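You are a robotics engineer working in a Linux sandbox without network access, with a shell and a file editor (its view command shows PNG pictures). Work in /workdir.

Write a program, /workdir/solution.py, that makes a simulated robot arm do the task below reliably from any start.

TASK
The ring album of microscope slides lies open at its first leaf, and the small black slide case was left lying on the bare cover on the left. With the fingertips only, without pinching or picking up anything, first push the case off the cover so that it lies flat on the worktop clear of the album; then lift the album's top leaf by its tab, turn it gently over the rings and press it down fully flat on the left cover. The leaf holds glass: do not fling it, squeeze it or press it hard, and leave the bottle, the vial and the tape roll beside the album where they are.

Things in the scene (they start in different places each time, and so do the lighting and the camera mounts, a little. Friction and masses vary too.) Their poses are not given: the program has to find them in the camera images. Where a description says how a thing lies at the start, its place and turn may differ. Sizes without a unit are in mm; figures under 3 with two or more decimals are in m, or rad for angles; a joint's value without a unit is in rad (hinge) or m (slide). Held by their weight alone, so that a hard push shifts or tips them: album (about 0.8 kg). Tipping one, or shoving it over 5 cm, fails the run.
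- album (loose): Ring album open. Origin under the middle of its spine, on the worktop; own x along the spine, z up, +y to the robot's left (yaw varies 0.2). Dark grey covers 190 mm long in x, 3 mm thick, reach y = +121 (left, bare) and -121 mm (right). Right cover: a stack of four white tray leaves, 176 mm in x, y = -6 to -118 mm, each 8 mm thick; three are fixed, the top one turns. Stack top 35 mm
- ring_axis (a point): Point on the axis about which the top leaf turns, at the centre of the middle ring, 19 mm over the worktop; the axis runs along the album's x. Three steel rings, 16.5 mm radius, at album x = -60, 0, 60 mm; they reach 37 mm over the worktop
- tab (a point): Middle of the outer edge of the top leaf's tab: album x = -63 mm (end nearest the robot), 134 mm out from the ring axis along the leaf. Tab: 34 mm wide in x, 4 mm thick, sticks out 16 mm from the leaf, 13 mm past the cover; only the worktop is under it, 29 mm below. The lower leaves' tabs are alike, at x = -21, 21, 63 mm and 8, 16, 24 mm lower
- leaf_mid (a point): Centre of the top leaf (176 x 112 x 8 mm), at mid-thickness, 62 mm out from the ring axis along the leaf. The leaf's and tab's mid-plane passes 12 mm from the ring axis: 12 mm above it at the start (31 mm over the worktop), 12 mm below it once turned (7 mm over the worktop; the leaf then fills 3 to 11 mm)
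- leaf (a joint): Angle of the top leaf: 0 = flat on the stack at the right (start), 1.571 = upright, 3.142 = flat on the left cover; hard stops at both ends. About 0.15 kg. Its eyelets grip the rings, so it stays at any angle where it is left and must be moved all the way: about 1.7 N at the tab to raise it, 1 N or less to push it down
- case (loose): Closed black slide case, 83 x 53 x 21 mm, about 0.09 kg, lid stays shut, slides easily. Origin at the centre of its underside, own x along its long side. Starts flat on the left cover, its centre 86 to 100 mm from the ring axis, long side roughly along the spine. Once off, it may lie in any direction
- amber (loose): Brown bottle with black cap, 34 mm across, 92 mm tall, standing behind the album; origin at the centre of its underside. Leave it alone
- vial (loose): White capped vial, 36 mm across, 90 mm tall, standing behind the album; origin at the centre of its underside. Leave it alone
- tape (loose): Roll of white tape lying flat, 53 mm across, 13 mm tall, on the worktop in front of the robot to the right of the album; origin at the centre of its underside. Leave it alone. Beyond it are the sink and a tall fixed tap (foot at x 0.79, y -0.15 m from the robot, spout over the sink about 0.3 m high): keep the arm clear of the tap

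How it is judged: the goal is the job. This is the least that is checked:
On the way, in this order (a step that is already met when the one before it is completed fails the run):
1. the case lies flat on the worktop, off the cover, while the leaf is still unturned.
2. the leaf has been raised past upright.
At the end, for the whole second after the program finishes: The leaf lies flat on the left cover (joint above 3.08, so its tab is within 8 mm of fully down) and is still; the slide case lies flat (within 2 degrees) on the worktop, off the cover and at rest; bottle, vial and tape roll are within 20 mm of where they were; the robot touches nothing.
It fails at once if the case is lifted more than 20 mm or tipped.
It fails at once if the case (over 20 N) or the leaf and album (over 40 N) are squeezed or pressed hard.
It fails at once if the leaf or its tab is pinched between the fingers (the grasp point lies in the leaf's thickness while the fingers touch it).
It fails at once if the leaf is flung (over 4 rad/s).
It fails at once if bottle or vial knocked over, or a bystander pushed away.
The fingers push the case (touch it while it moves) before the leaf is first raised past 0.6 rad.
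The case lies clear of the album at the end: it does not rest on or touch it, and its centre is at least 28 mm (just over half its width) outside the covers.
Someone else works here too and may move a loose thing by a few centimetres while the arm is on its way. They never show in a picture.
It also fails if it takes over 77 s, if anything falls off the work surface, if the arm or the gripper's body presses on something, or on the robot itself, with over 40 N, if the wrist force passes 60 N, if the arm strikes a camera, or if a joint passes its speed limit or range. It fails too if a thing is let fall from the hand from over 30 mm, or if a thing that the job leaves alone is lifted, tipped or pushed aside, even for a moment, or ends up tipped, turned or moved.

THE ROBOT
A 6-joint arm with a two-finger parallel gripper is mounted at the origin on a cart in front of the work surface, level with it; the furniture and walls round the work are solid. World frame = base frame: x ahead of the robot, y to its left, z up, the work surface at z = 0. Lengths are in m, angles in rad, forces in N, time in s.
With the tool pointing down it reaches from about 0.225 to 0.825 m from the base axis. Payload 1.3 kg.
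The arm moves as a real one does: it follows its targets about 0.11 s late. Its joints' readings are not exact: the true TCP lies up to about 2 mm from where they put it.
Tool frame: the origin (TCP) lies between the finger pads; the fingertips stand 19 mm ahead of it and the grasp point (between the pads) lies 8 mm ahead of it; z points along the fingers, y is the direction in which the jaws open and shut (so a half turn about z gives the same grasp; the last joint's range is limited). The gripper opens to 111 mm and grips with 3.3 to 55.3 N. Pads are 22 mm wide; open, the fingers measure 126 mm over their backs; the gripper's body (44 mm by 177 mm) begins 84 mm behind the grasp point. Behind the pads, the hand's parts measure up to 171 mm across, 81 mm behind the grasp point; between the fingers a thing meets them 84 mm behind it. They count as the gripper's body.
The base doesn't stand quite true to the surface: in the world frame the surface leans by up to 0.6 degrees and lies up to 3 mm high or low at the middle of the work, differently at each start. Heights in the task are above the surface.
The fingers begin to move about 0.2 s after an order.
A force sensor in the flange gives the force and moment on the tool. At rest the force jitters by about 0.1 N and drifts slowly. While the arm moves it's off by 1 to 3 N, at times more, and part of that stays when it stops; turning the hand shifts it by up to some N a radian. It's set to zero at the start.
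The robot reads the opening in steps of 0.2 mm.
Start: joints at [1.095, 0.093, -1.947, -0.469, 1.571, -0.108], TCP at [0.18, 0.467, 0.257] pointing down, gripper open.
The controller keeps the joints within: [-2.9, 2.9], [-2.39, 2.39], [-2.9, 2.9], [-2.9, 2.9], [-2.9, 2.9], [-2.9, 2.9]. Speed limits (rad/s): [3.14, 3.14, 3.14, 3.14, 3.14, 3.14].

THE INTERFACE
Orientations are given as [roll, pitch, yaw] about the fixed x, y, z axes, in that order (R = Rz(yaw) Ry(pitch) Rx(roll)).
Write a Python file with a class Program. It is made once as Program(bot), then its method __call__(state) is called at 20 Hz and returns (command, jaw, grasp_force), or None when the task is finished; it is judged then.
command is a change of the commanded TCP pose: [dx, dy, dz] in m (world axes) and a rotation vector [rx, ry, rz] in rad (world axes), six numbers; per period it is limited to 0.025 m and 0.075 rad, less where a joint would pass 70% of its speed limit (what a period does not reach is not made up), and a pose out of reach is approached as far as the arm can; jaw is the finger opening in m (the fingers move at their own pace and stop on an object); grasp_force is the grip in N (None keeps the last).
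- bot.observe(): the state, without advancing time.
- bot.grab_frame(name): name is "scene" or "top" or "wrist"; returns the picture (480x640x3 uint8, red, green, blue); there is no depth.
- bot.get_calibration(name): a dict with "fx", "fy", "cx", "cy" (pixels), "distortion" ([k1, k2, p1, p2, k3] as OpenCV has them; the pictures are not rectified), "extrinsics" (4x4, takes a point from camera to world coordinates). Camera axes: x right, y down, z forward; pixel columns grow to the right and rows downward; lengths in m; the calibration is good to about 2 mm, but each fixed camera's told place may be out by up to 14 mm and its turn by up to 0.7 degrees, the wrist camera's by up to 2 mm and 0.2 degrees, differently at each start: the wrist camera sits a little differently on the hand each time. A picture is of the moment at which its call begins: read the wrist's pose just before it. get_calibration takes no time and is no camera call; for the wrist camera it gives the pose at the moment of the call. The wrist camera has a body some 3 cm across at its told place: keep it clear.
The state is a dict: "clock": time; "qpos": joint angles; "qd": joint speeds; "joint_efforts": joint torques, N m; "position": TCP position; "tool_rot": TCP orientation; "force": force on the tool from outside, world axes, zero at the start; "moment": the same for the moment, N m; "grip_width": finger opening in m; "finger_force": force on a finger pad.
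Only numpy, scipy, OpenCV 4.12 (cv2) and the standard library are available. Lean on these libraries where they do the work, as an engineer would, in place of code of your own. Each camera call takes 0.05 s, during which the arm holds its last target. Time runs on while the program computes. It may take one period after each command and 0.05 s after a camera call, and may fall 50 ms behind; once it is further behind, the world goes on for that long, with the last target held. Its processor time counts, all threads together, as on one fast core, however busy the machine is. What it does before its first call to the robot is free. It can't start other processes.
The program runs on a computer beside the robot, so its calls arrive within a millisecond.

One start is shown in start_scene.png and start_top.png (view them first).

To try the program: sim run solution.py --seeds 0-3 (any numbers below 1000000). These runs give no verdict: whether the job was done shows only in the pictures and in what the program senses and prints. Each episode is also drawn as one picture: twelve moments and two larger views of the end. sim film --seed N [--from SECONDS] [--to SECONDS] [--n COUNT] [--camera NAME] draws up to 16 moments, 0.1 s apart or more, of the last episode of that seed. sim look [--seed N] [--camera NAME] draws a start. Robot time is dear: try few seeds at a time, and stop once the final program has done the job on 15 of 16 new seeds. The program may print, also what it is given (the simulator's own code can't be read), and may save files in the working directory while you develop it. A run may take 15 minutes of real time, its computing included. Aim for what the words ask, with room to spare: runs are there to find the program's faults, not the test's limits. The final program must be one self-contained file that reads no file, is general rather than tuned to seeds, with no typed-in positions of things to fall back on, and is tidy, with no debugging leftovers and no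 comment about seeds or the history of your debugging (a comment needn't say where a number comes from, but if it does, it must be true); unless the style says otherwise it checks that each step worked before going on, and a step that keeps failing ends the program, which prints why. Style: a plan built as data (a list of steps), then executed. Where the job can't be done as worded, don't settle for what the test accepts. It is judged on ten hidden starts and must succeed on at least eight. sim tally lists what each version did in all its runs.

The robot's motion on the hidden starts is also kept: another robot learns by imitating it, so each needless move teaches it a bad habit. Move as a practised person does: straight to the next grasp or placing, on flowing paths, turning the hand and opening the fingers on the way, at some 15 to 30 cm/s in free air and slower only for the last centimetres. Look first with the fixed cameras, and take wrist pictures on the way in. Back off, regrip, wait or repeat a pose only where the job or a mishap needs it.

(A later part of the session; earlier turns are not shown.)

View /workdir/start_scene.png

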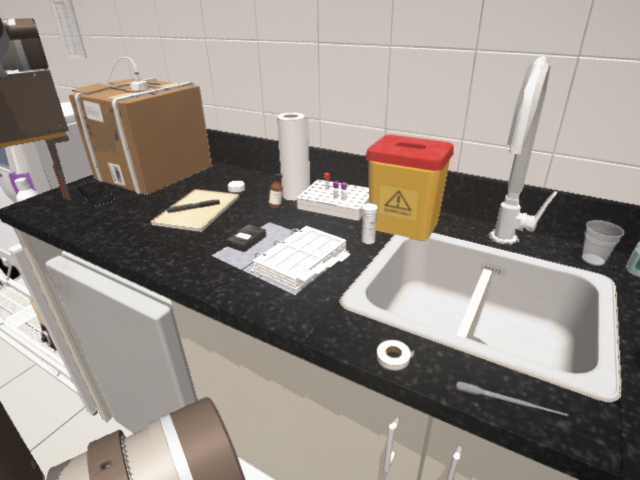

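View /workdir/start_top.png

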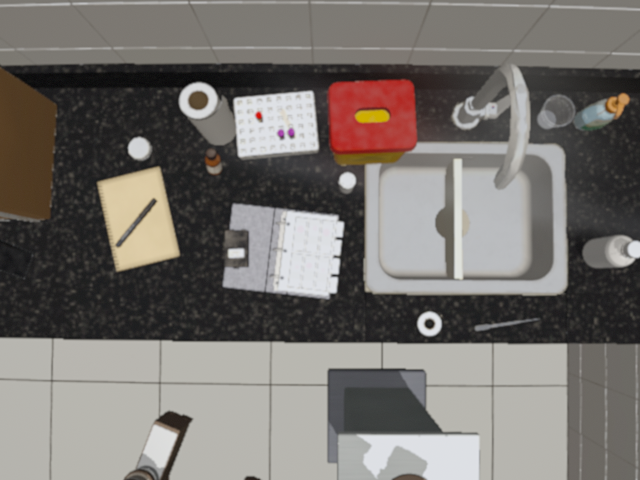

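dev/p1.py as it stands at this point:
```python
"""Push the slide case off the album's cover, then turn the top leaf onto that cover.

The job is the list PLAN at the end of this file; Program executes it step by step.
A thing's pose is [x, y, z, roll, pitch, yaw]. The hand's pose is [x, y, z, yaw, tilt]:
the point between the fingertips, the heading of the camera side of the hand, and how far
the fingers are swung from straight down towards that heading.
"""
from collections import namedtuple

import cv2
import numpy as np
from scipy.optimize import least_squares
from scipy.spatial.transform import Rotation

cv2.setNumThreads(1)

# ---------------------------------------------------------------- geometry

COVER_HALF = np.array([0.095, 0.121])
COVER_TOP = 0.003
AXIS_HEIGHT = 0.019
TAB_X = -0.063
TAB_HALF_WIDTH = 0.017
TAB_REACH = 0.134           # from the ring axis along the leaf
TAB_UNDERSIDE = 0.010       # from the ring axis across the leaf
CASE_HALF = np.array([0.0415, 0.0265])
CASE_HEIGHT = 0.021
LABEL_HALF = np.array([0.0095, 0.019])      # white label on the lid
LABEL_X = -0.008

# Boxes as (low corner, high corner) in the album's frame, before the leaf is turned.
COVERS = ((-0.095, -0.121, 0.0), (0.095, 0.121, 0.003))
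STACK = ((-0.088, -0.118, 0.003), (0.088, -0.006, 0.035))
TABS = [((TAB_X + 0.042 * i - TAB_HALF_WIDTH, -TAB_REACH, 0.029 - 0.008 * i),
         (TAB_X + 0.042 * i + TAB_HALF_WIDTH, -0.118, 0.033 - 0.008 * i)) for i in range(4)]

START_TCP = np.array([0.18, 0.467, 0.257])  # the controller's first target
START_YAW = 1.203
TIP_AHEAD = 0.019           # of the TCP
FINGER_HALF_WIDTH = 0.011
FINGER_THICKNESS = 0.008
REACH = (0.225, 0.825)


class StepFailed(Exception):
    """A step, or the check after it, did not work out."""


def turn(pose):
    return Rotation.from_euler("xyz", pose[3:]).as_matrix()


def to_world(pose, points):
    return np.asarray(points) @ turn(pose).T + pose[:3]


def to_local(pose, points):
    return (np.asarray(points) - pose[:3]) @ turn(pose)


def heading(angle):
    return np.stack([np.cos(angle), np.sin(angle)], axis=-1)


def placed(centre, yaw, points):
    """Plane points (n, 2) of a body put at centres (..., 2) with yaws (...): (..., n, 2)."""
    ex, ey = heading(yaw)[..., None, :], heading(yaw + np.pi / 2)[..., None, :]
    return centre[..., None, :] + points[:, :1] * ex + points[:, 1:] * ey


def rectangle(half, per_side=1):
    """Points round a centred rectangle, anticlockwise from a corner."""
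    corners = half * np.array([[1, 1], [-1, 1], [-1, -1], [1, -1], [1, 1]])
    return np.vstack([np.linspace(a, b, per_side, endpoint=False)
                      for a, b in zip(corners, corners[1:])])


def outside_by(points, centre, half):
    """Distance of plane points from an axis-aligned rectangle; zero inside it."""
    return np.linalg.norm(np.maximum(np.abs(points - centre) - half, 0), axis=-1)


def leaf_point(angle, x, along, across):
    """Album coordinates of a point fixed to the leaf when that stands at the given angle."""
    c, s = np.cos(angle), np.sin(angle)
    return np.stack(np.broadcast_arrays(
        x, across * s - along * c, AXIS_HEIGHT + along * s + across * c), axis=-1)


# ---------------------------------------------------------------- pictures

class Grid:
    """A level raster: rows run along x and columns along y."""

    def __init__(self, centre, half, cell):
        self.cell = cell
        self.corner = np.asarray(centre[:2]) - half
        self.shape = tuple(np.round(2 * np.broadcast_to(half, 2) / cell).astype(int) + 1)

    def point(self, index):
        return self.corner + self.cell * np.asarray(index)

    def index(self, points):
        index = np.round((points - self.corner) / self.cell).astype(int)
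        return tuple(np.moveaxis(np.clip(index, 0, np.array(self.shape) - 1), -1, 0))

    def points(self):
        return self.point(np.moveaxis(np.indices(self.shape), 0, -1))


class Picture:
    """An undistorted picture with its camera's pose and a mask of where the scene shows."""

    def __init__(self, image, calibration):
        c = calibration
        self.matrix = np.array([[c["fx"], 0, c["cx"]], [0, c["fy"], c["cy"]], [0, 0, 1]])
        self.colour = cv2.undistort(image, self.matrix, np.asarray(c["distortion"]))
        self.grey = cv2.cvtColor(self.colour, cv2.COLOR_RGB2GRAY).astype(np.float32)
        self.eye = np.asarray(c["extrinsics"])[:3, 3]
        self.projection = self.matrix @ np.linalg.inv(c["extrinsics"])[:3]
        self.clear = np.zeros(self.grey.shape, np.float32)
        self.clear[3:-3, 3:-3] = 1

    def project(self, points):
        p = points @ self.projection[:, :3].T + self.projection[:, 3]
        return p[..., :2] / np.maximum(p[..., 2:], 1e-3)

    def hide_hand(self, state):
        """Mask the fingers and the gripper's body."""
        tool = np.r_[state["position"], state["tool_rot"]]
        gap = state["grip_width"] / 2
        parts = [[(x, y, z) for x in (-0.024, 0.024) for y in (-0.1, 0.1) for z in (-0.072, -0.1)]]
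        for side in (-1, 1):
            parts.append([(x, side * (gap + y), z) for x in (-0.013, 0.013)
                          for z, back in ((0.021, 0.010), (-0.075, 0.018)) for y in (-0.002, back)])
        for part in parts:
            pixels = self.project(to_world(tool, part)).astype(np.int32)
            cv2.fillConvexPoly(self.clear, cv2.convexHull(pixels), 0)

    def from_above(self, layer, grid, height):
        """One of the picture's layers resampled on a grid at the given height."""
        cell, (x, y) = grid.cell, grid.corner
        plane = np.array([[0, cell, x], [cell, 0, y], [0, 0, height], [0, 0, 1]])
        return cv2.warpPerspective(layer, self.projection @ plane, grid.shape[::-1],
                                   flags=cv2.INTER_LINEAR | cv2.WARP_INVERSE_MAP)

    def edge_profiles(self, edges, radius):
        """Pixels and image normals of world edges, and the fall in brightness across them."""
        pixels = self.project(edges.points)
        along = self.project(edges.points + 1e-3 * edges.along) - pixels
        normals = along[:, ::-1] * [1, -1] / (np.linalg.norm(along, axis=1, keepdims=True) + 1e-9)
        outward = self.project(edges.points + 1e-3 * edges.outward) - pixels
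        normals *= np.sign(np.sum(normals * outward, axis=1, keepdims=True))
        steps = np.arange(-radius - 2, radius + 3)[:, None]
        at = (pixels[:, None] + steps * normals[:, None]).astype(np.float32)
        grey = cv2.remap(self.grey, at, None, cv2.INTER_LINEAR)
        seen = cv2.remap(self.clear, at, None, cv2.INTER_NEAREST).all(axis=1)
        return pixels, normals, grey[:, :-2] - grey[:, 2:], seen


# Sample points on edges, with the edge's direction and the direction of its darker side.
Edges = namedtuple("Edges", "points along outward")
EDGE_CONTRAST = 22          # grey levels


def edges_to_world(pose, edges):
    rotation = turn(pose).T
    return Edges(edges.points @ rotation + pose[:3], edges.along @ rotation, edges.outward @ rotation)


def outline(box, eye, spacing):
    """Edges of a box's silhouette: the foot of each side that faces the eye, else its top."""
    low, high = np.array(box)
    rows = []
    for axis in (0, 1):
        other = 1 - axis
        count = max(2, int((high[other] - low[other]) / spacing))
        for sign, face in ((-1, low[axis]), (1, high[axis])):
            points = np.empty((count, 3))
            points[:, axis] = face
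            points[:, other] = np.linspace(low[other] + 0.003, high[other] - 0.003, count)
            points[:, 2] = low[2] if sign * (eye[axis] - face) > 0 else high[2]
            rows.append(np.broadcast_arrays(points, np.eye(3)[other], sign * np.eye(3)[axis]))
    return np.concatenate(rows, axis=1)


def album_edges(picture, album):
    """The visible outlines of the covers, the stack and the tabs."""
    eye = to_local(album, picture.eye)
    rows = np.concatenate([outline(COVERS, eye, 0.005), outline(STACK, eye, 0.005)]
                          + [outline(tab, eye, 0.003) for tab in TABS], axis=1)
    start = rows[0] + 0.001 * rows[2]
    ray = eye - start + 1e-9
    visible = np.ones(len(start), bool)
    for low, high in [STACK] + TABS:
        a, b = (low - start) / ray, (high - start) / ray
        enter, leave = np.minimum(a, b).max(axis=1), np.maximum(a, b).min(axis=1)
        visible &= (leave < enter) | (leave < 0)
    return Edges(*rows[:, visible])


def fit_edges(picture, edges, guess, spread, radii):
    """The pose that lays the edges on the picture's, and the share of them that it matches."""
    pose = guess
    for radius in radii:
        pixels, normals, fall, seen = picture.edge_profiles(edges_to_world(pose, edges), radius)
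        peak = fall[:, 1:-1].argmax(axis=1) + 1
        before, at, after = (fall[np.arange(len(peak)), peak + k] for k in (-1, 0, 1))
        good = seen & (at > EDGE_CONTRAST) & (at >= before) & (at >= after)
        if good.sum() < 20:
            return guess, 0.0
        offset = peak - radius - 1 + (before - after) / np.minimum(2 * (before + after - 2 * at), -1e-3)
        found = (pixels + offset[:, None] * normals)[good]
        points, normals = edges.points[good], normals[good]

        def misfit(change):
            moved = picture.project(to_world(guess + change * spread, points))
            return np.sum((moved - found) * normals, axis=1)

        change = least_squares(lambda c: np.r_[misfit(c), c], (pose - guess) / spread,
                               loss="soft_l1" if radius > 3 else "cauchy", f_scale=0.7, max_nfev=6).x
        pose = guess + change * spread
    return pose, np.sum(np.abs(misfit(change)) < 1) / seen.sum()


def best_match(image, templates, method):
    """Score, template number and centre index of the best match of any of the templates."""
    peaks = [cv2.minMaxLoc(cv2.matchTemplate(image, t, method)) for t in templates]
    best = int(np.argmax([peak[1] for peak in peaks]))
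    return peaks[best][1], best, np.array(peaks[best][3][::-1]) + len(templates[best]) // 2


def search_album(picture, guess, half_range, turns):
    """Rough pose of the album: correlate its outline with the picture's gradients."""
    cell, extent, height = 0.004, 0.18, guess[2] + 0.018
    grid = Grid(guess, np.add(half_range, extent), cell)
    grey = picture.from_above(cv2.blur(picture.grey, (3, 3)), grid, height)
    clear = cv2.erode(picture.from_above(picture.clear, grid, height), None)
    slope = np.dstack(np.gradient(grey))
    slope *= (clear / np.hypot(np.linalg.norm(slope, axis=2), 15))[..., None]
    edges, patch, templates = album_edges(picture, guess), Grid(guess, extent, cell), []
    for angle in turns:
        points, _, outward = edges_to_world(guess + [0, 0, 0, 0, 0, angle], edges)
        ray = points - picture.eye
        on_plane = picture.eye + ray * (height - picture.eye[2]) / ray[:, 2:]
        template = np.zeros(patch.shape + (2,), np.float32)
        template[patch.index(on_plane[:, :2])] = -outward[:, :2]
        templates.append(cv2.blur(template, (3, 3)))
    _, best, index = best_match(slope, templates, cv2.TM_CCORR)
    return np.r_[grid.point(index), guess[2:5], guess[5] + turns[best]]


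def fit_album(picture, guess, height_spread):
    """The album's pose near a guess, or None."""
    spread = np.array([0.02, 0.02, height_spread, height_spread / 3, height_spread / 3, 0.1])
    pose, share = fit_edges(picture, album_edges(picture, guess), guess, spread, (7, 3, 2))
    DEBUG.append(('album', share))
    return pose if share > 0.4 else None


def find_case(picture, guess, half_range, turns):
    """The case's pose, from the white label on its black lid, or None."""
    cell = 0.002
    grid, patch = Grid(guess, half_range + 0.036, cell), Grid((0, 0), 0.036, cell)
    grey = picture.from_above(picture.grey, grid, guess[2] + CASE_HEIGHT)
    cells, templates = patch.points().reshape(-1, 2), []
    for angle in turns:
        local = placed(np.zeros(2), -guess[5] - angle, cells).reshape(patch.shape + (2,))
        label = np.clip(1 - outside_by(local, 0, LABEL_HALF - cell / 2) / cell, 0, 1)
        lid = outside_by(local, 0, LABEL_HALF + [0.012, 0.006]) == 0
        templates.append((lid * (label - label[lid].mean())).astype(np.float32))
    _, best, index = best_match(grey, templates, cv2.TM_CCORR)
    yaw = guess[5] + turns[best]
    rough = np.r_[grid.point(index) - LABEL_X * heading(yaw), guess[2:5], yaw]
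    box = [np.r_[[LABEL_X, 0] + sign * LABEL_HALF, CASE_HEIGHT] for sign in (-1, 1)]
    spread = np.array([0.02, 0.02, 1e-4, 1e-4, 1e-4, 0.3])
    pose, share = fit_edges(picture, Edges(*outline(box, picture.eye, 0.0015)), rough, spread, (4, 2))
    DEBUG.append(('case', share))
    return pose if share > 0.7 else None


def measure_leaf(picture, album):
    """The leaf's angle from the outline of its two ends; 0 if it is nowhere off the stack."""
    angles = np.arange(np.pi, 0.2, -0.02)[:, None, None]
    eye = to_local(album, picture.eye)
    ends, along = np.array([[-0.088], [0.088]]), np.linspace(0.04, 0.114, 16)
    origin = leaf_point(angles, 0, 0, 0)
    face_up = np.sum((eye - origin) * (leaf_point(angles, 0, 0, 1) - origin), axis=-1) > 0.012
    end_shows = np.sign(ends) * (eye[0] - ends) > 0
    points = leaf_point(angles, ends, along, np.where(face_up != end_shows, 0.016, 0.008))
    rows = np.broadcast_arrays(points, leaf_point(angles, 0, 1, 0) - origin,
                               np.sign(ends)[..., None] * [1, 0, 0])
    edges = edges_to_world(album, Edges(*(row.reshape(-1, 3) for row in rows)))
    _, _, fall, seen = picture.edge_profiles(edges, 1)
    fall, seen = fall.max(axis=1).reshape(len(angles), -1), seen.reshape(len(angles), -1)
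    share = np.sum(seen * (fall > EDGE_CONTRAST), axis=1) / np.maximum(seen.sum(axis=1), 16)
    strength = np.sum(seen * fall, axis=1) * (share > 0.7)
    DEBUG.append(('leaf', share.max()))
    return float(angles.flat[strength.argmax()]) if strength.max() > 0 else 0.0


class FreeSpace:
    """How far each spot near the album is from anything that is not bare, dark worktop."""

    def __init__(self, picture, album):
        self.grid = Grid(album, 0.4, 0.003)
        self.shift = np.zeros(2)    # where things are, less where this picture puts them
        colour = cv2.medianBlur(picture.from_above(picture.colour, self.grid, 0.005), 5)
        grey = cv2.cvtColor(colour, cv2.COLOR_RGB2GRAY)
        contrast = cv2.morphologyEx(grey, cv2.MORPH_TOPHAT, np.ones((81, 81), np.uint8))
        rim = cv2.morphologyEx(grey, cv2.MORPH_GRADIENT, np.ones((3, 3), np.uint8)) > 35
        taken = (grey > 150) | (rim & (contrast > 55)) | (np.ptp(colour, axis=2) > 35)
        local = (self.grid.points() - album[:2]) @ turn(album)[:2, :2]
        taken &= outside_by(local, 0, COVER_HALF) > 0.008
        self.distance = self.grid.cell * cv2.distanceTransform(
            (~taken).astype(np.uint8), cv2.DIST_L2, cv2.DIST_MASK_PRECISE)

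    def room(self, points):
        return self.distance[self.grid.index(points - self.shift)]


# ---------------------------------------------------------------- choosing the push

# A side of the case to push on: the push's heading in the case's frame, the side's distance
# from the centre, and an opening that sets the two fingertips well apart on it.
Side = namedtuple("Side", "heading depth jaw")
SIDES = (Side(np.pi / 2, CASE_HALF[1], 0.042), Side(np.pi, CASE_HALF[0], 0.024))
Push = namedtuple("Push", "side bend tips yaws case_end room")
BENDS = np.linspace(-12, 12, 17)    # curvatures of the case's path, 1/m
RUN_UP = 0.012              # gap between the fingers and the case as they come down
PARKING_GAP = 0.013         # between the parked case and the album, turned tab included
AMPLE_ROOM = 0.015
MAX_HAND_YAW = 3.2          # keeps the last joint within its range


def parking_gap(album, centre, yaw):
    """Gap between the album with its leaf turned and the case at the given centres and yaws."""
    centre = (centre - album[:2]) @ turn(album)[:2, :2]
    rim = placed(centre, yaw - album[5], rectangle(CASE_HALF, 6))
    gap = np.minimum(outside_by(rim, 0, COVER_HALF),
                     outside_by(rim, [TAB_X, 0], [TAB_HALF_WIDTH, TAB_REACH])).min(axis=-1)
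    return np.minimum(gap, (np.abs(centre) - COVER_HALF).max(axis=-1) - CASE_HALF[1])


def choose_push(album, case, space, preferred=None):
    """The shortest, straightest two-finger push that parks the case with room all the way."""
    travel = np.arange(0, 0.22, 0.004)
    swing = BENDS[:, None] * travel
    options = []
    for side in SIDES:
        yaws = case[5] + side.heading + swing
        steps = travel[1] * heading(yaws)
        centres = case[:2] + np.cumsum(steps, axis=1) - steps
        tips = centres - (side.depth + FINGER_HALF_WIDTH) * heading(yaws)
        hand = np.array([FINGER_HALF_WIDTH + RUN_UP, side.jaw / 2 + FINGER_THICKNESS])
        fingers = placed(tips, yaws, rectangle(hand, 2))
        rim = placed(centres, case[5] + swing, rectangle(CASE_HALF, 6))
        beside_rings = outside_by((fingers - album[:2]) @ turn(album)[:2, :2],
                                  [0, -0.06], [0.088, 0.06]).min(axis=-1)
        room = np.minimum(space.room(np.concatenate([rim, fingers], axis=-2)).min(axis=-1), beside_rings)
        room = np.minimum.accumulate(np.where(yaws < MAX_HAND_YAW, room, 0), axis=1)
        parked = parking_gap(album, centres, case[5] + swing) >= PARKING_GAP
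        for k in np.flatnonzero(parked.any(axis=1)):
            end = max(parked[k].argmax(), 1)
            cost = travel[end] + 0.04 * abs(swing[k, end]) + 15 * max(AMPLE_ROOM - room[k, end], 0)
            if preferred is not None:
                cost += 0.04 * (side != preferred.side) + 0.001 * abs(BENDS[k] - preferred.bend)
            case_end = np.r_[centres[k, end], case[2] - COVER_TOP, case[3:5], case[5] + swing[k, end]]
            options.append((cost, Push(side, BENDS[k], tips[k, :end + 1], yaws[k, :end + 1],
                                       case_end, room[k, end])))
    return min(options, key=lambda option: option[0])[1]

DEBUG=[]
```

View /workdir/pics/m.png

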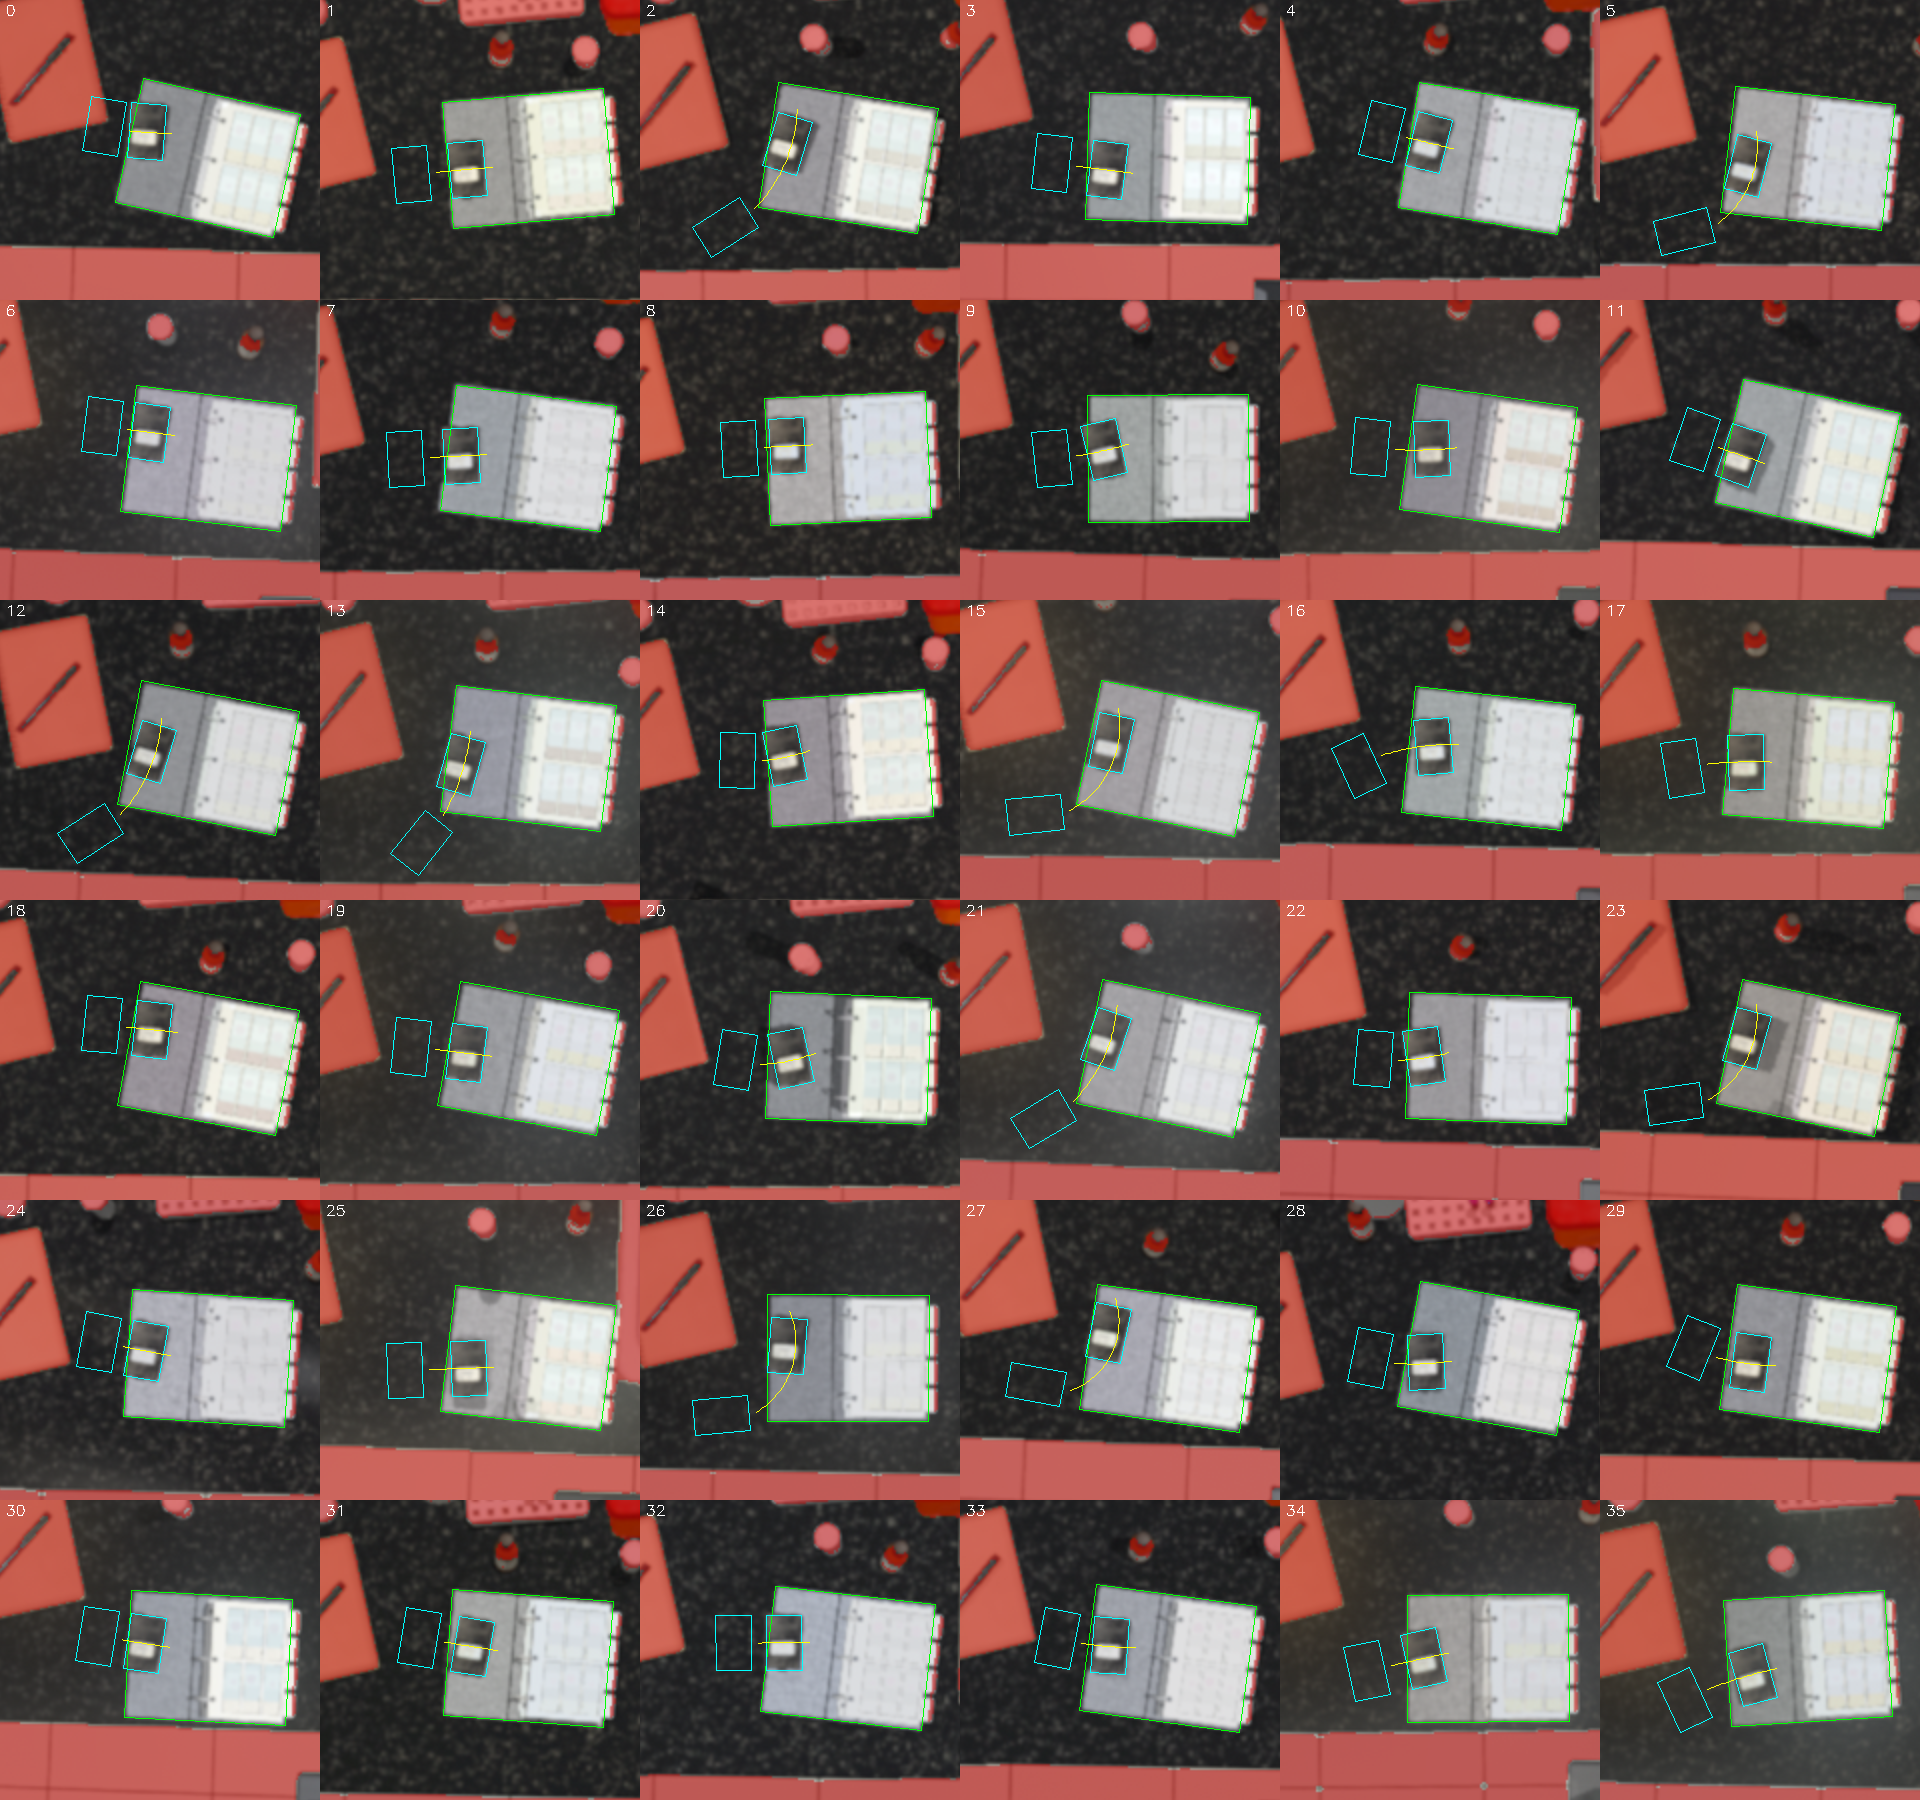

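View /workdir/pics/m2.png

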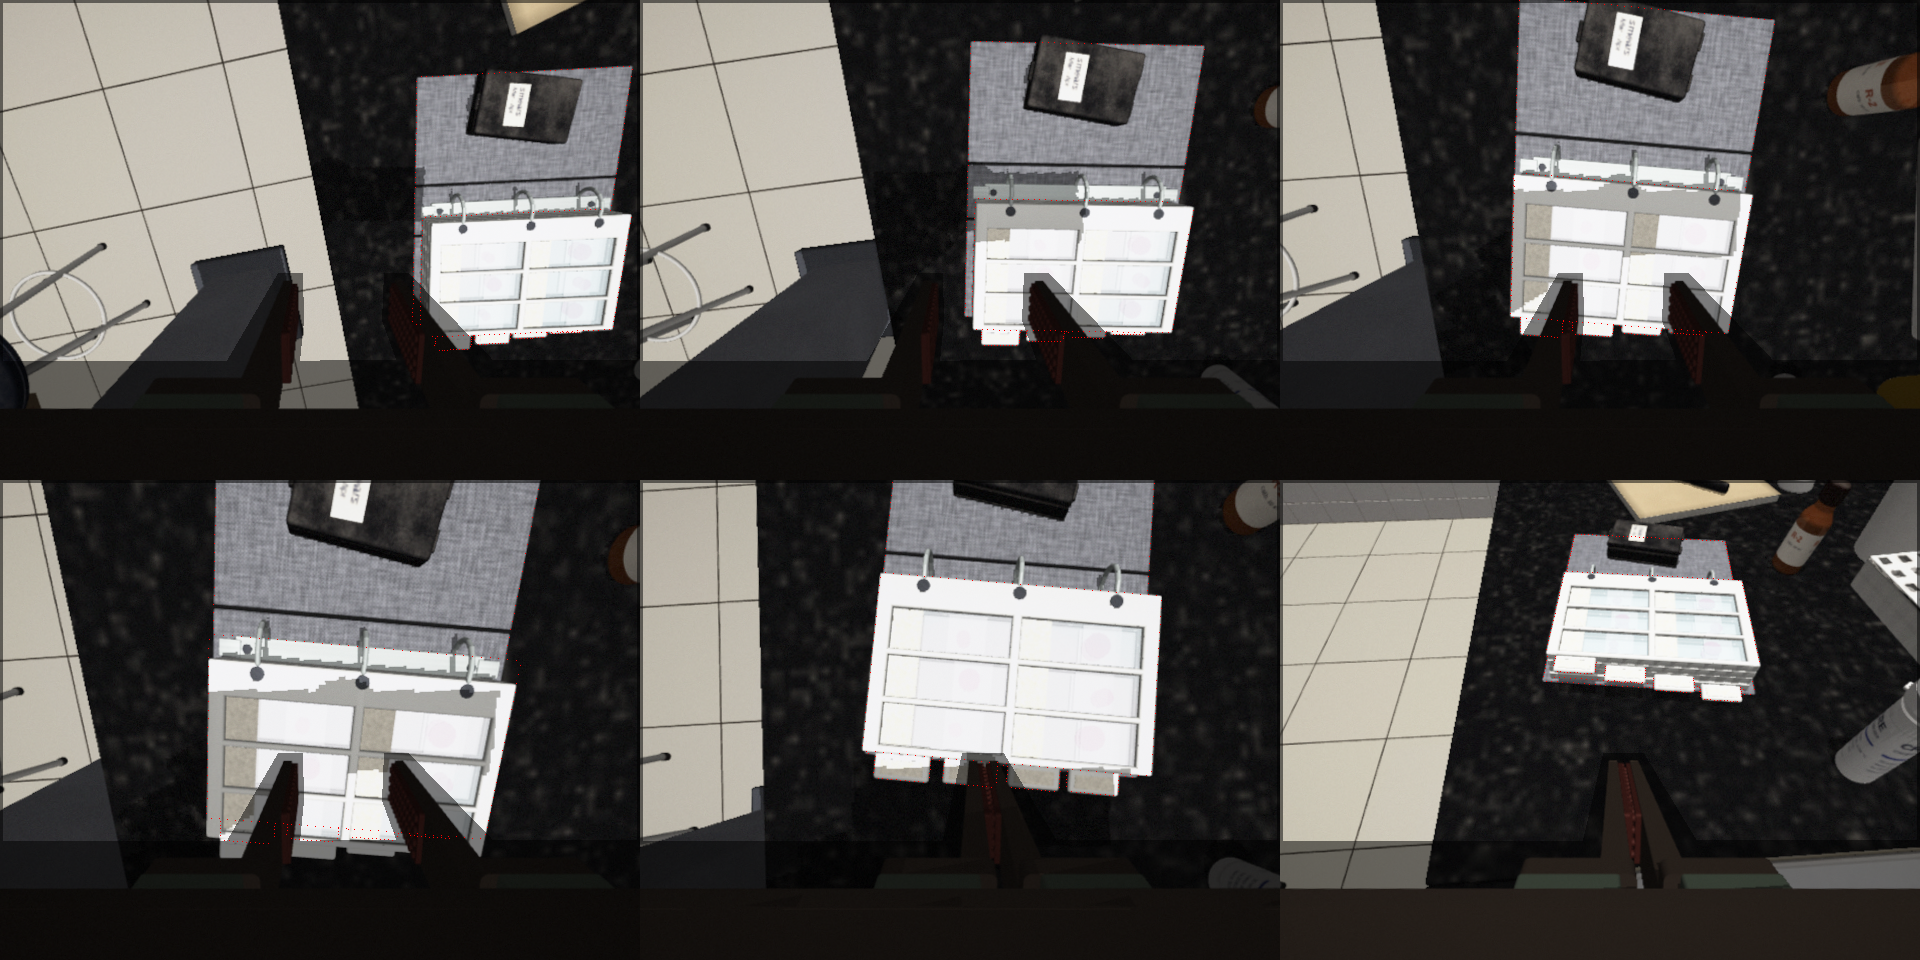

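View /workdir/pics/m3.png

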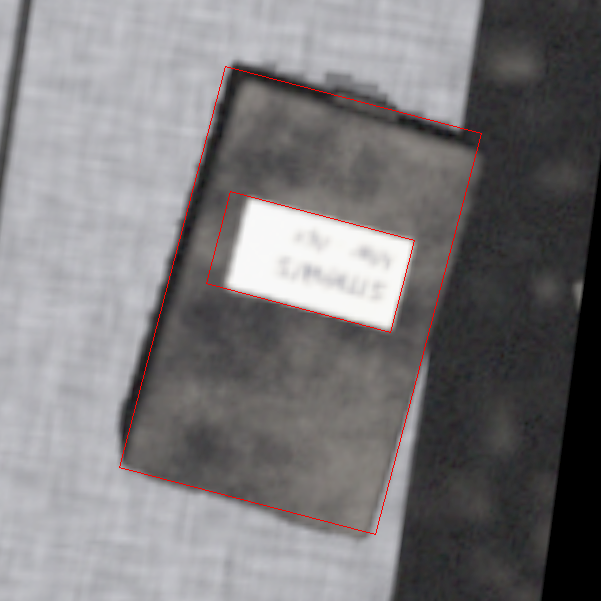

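```bash
cd /workdir; python3 - <<'E'
s=open('dev/p1.py').read()
s=s.replace("LABEL_HALF = np.array([0.0095, 0.019]) ","LABEL_HALF = np.array([0.0095, 0.017]) ").replace("LABEL_X = -0.008","LABEL_X = -0.009")
s=s.replace("taken &= outside_by(local, 0, COVER_HALF) > 0.008","taken &= outside_by(local, 0, COVER_HALF) > 0.015")
a=s.index("def measure_leaf"); b=s.index("class FreeSpace")
s=s[:a]+'''def leaf_outline():
    """Leaf-frame (x, along, across) samples of the leaf's ends and of its tab's outline.

    Returns points, edge directions, outward directions, half thicknesses and part numbers.
    """
    rows = []
    for part, sign in enumerate((-1, 1)):
        rows += [(sign * 0.088, u, 0.012, 0, 1, 0, sign, 0, 0, 0.004, part)
                 for u in np.linspace(0.05, 0.114, 10)]
        rows += [(TAB_X + sign * TAB_HALF_WIDTH, u, 0.012, 0, 1, 0, sign, 0, 0, 0.002, 2)
                 for u in np.linspace(0.124, 0.131, 4)]
    rows += [(TAB_X + x, TAB_REACH, 0.012, 1, 0, 0, 0, 1, 0, 0.002, 2)
             for x in np.linspace(-0.014, 0.014, 8)]
    rows = np.array(rows)
    return rows[:, :3], rows[:, 3:6], rows[:, 6:9], rows[:, 9], rows[:, 10]


def measure_leaf(picture, album):
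    """The leaf's angle, from the outline of its ends and tab; 0 if nowhere off the stack."""
    points, along, outward, half_thickness, part = leaf_outline()
    angles = np.arange(np.pi, 0.2, -0.015)[:, None]
    axis = np.array([0, 0, AXIS_HEIGHT])
    points, along, outward, across = (leaf_point(angles, *np.transpose(v)) - axis
                                      for v in (points, along, outward, [(0, 0, 1)]))
    to_eye = to_local(album, picture.eye) - axis - points
    face = np.sign(np.sum(to_eye * across, axis=-1)) * -np.sign(np.sum(to_eye * outward, axis=-1))
    points = points + axis + (face * half_thickness)[..., None] * across
    edges = Edges(*(v.reshape(-1, 3) for v in (points, along, outward)))
    _, _, fall, seen = picture.edge_profiles(edges_to_world(album, edges), 2)
    seen = seen.reshape(len(angles), -1)
    fall = seen * fall.max(axis=1).reshape(seen.shape)
    shares = [np.sum(fall[:, part == k] > EDGE_CONTRAST, axis=1)
              / np.maximum(seen[:, part == k].sum(axis=1), 4) for k in range(3)]
    strength = fall.sum(axis=1) * (np.min(shares, axis=0) > 0.6)
    DEBUG.append(('leaf', np.min(shares, axis=0).max()))
    return float(angles.flat[strength.argmax()]) if strength.max() > 0 else 0.0


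'''+s[b:]
open('dev/p1.py','w').write(s)
E
OMP_NUM_THREADS=1 python3 dev/t_w.py; OMP_NUM_THREADS=1 python3 dev/t_top.py 0 60 | awk '{print}' | sed 's/\[[^]]*\]$//' | awk '$(NF)<16 || /FAIL/ || /side 3.1/';  OMP_NUM_THREADS=1 python3 dev/t_top.py 36 60 >/dev/null
```

View /workdir/pics/m.png

```text
[ 0.5407  0.3819  0.      0.     -0.     -0.154 ]
[ 0.5476  0.4707  0.003   0.     -0.     -0.2644]
[ 0.5363  0.3698 -0.0002 -0.0071  0.0005 -0.1522] [ 0.543   0.4597  0.0028 -0.0071  0.0005 -0.2541] 0.0 [0.7, 1.0, 0.0] [ 4. 11. 11.  9.]
[ 0.536   0.3706  0.0004 -0.0038 -0.0005 -0.1507] [ 0.543   0.4606  0.0034 -0.0038 -0.0005 -0.258 ] 0.0 [0.69, 1.0, 0.0] [ 6. 17. 14.  8.]
[ 0.536   0.3711  0.0008 -0.0002  0.0006 -0.151 ] [ 0.5431  0.4614  0.0038 -0.0002  0.0006 -0.2519] 0.0 [0.77, 1.0, 0.0] [ 4. 10. 11.  7.]
[ 0.5384  0.3846  0.0008 -0.0065  0.0001 -0.1508] [ 0.5411  0.4526  0.0038 -0.0065  0.0001 -0.2505] 0.0 [0.72, 0.77, 0.0] [ 3.  9. 10.  7.]
[ 0.5366  0.3714  0.0005 -0.0048 -0.0006 -0.1505] None 0.0 [0.86, 0.0, 0.0] [ 3. 10. 11.  5.]
[ 0.5371  0.3734  0.     -0.0084  0.0001 -0.1497] [ 0.5438  0.4627  0.003  -0.0084  0.0001 -0.253 ] 0.0 [0.84, 1.0, 0.0] [ 3. 10. 12.  7.]
0 [ 0.463  0.362 -0.22 ] [0.02  0.099] 0.13 [0.76, 0.9] side 3.1 bend -7.5 len 176 room 21 
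2 [ 0.506  0.341 -0.161] [0.008 0.094] -0.13 [0.67, 1.0] side 3.1 bend -4.5 len 164 room 21 
5 [ 0.49   0.353 -0.115] [-0.021  0.088] -0.13 [0.62, 1.0] side 3.1 bend -7.5 len 148 room 15 
12 [ 0.521  0.385 -0.193] [-0.006  0.086] -0.11 [0.54, 1.0] side 3.1 bend -4.5 len 160 room 15 
13 [ 0.535  0.33  -0.123] [-0.021  0.099] -0.15 [0.72, 1.0] side 3.1 bend -4.5 len 136 room 24 
15 [ 0.481  0.366 -0.199] [0.007 0.089] -0.01 [0.74, 1.0] side 3.1 bend -7.5 len 172 room 33 
20 [ 0.525  0.326 -0.039] [-0.002  0.086] 0.26 [0.82, 1.0] side 1.6 bend -4.5 len 88 room 15 
21 [ 0.484  0.348 -0.214] [0.009 0.097] -0.11 [0.66, 1.0] side 3.1 bend -4.5 len 164 room 21 
23 [ 0.469  0.362 -0.208] [0.011 0.096] -0.05 [0.83, 1.0] side 1.6 bend 0.0 len 72 room 6 
26 [ 0.498  0.361 -0.001] [0.019 0.091] -0.08 [0.63, 1.0] side 3.1 bend -9.0 len 160 room 50 
27 [ 0.483  0.369 -0.139] [0.026 0.094] -0.05 [0.73, 1.0] side 3.1 bend -10.5 len 152 room 51 
29 [ 0.469  0.32  -0.138] [-0.017  0.085] 0.00 [0.72, 1.0] side 1.6 bend -3.0 len 92 room 12 
33 [ 0.474  0.308 -0.136] [0.008 0.089] 0.05 [0.7, 1.0] side 1.6 bend -1.5 len 80 room 12 
36 [ 0.476  0.351 -0.087] [0.013 0.091] 0.19 [0.61, 1.0] side 1.6 bend -3.0 len 80 room 0 
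39 [ 0.494  0.318 -0.112] [0.007 0.094] -0.05 [0.61, 1.0] side 3.1 bend -7.5 len 160 room 21 
41 [0.459 0.364 0.029] [0.023 0.09 ] 0.10 [0.73, 1.0] side 1.6 bend 6.0 len 104 room 7 
43 [0.513 0.325 0.055] [0.007 0.088] -0.04 [0.75, 1.0] side 1.6 bend 0.0 len 80 room 9 
49 [ 0.501  0.349 -0.058] [0.012 0.085] 0.25 [0.74, 1.0] side 1.6 bend -3.0 len 92 room 0 
54 [ 0.503  0.38  -0.046] [-0.02   0.089] -0.09 [0.53, 1.0] side 3.1 bend -9.0 len 152 room 24
```

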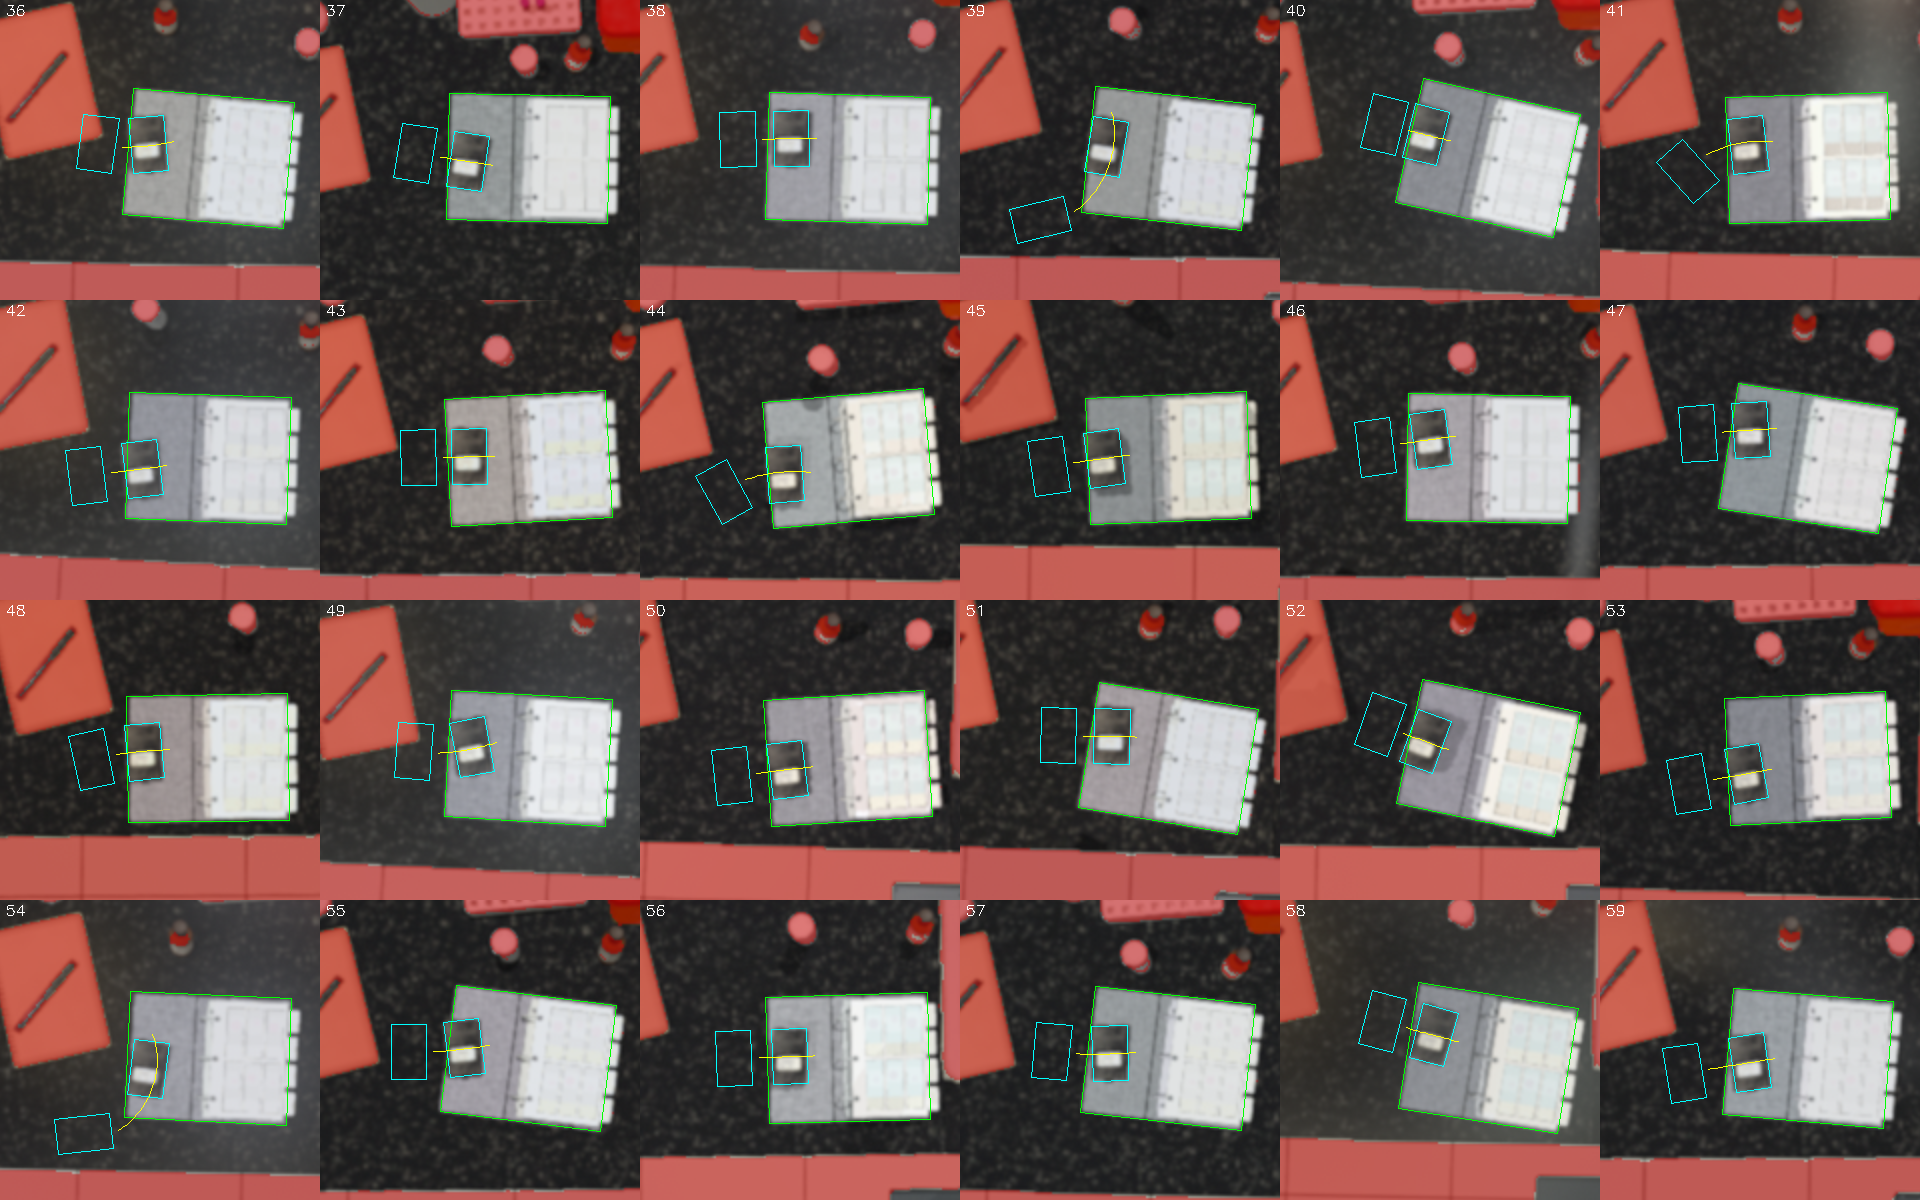

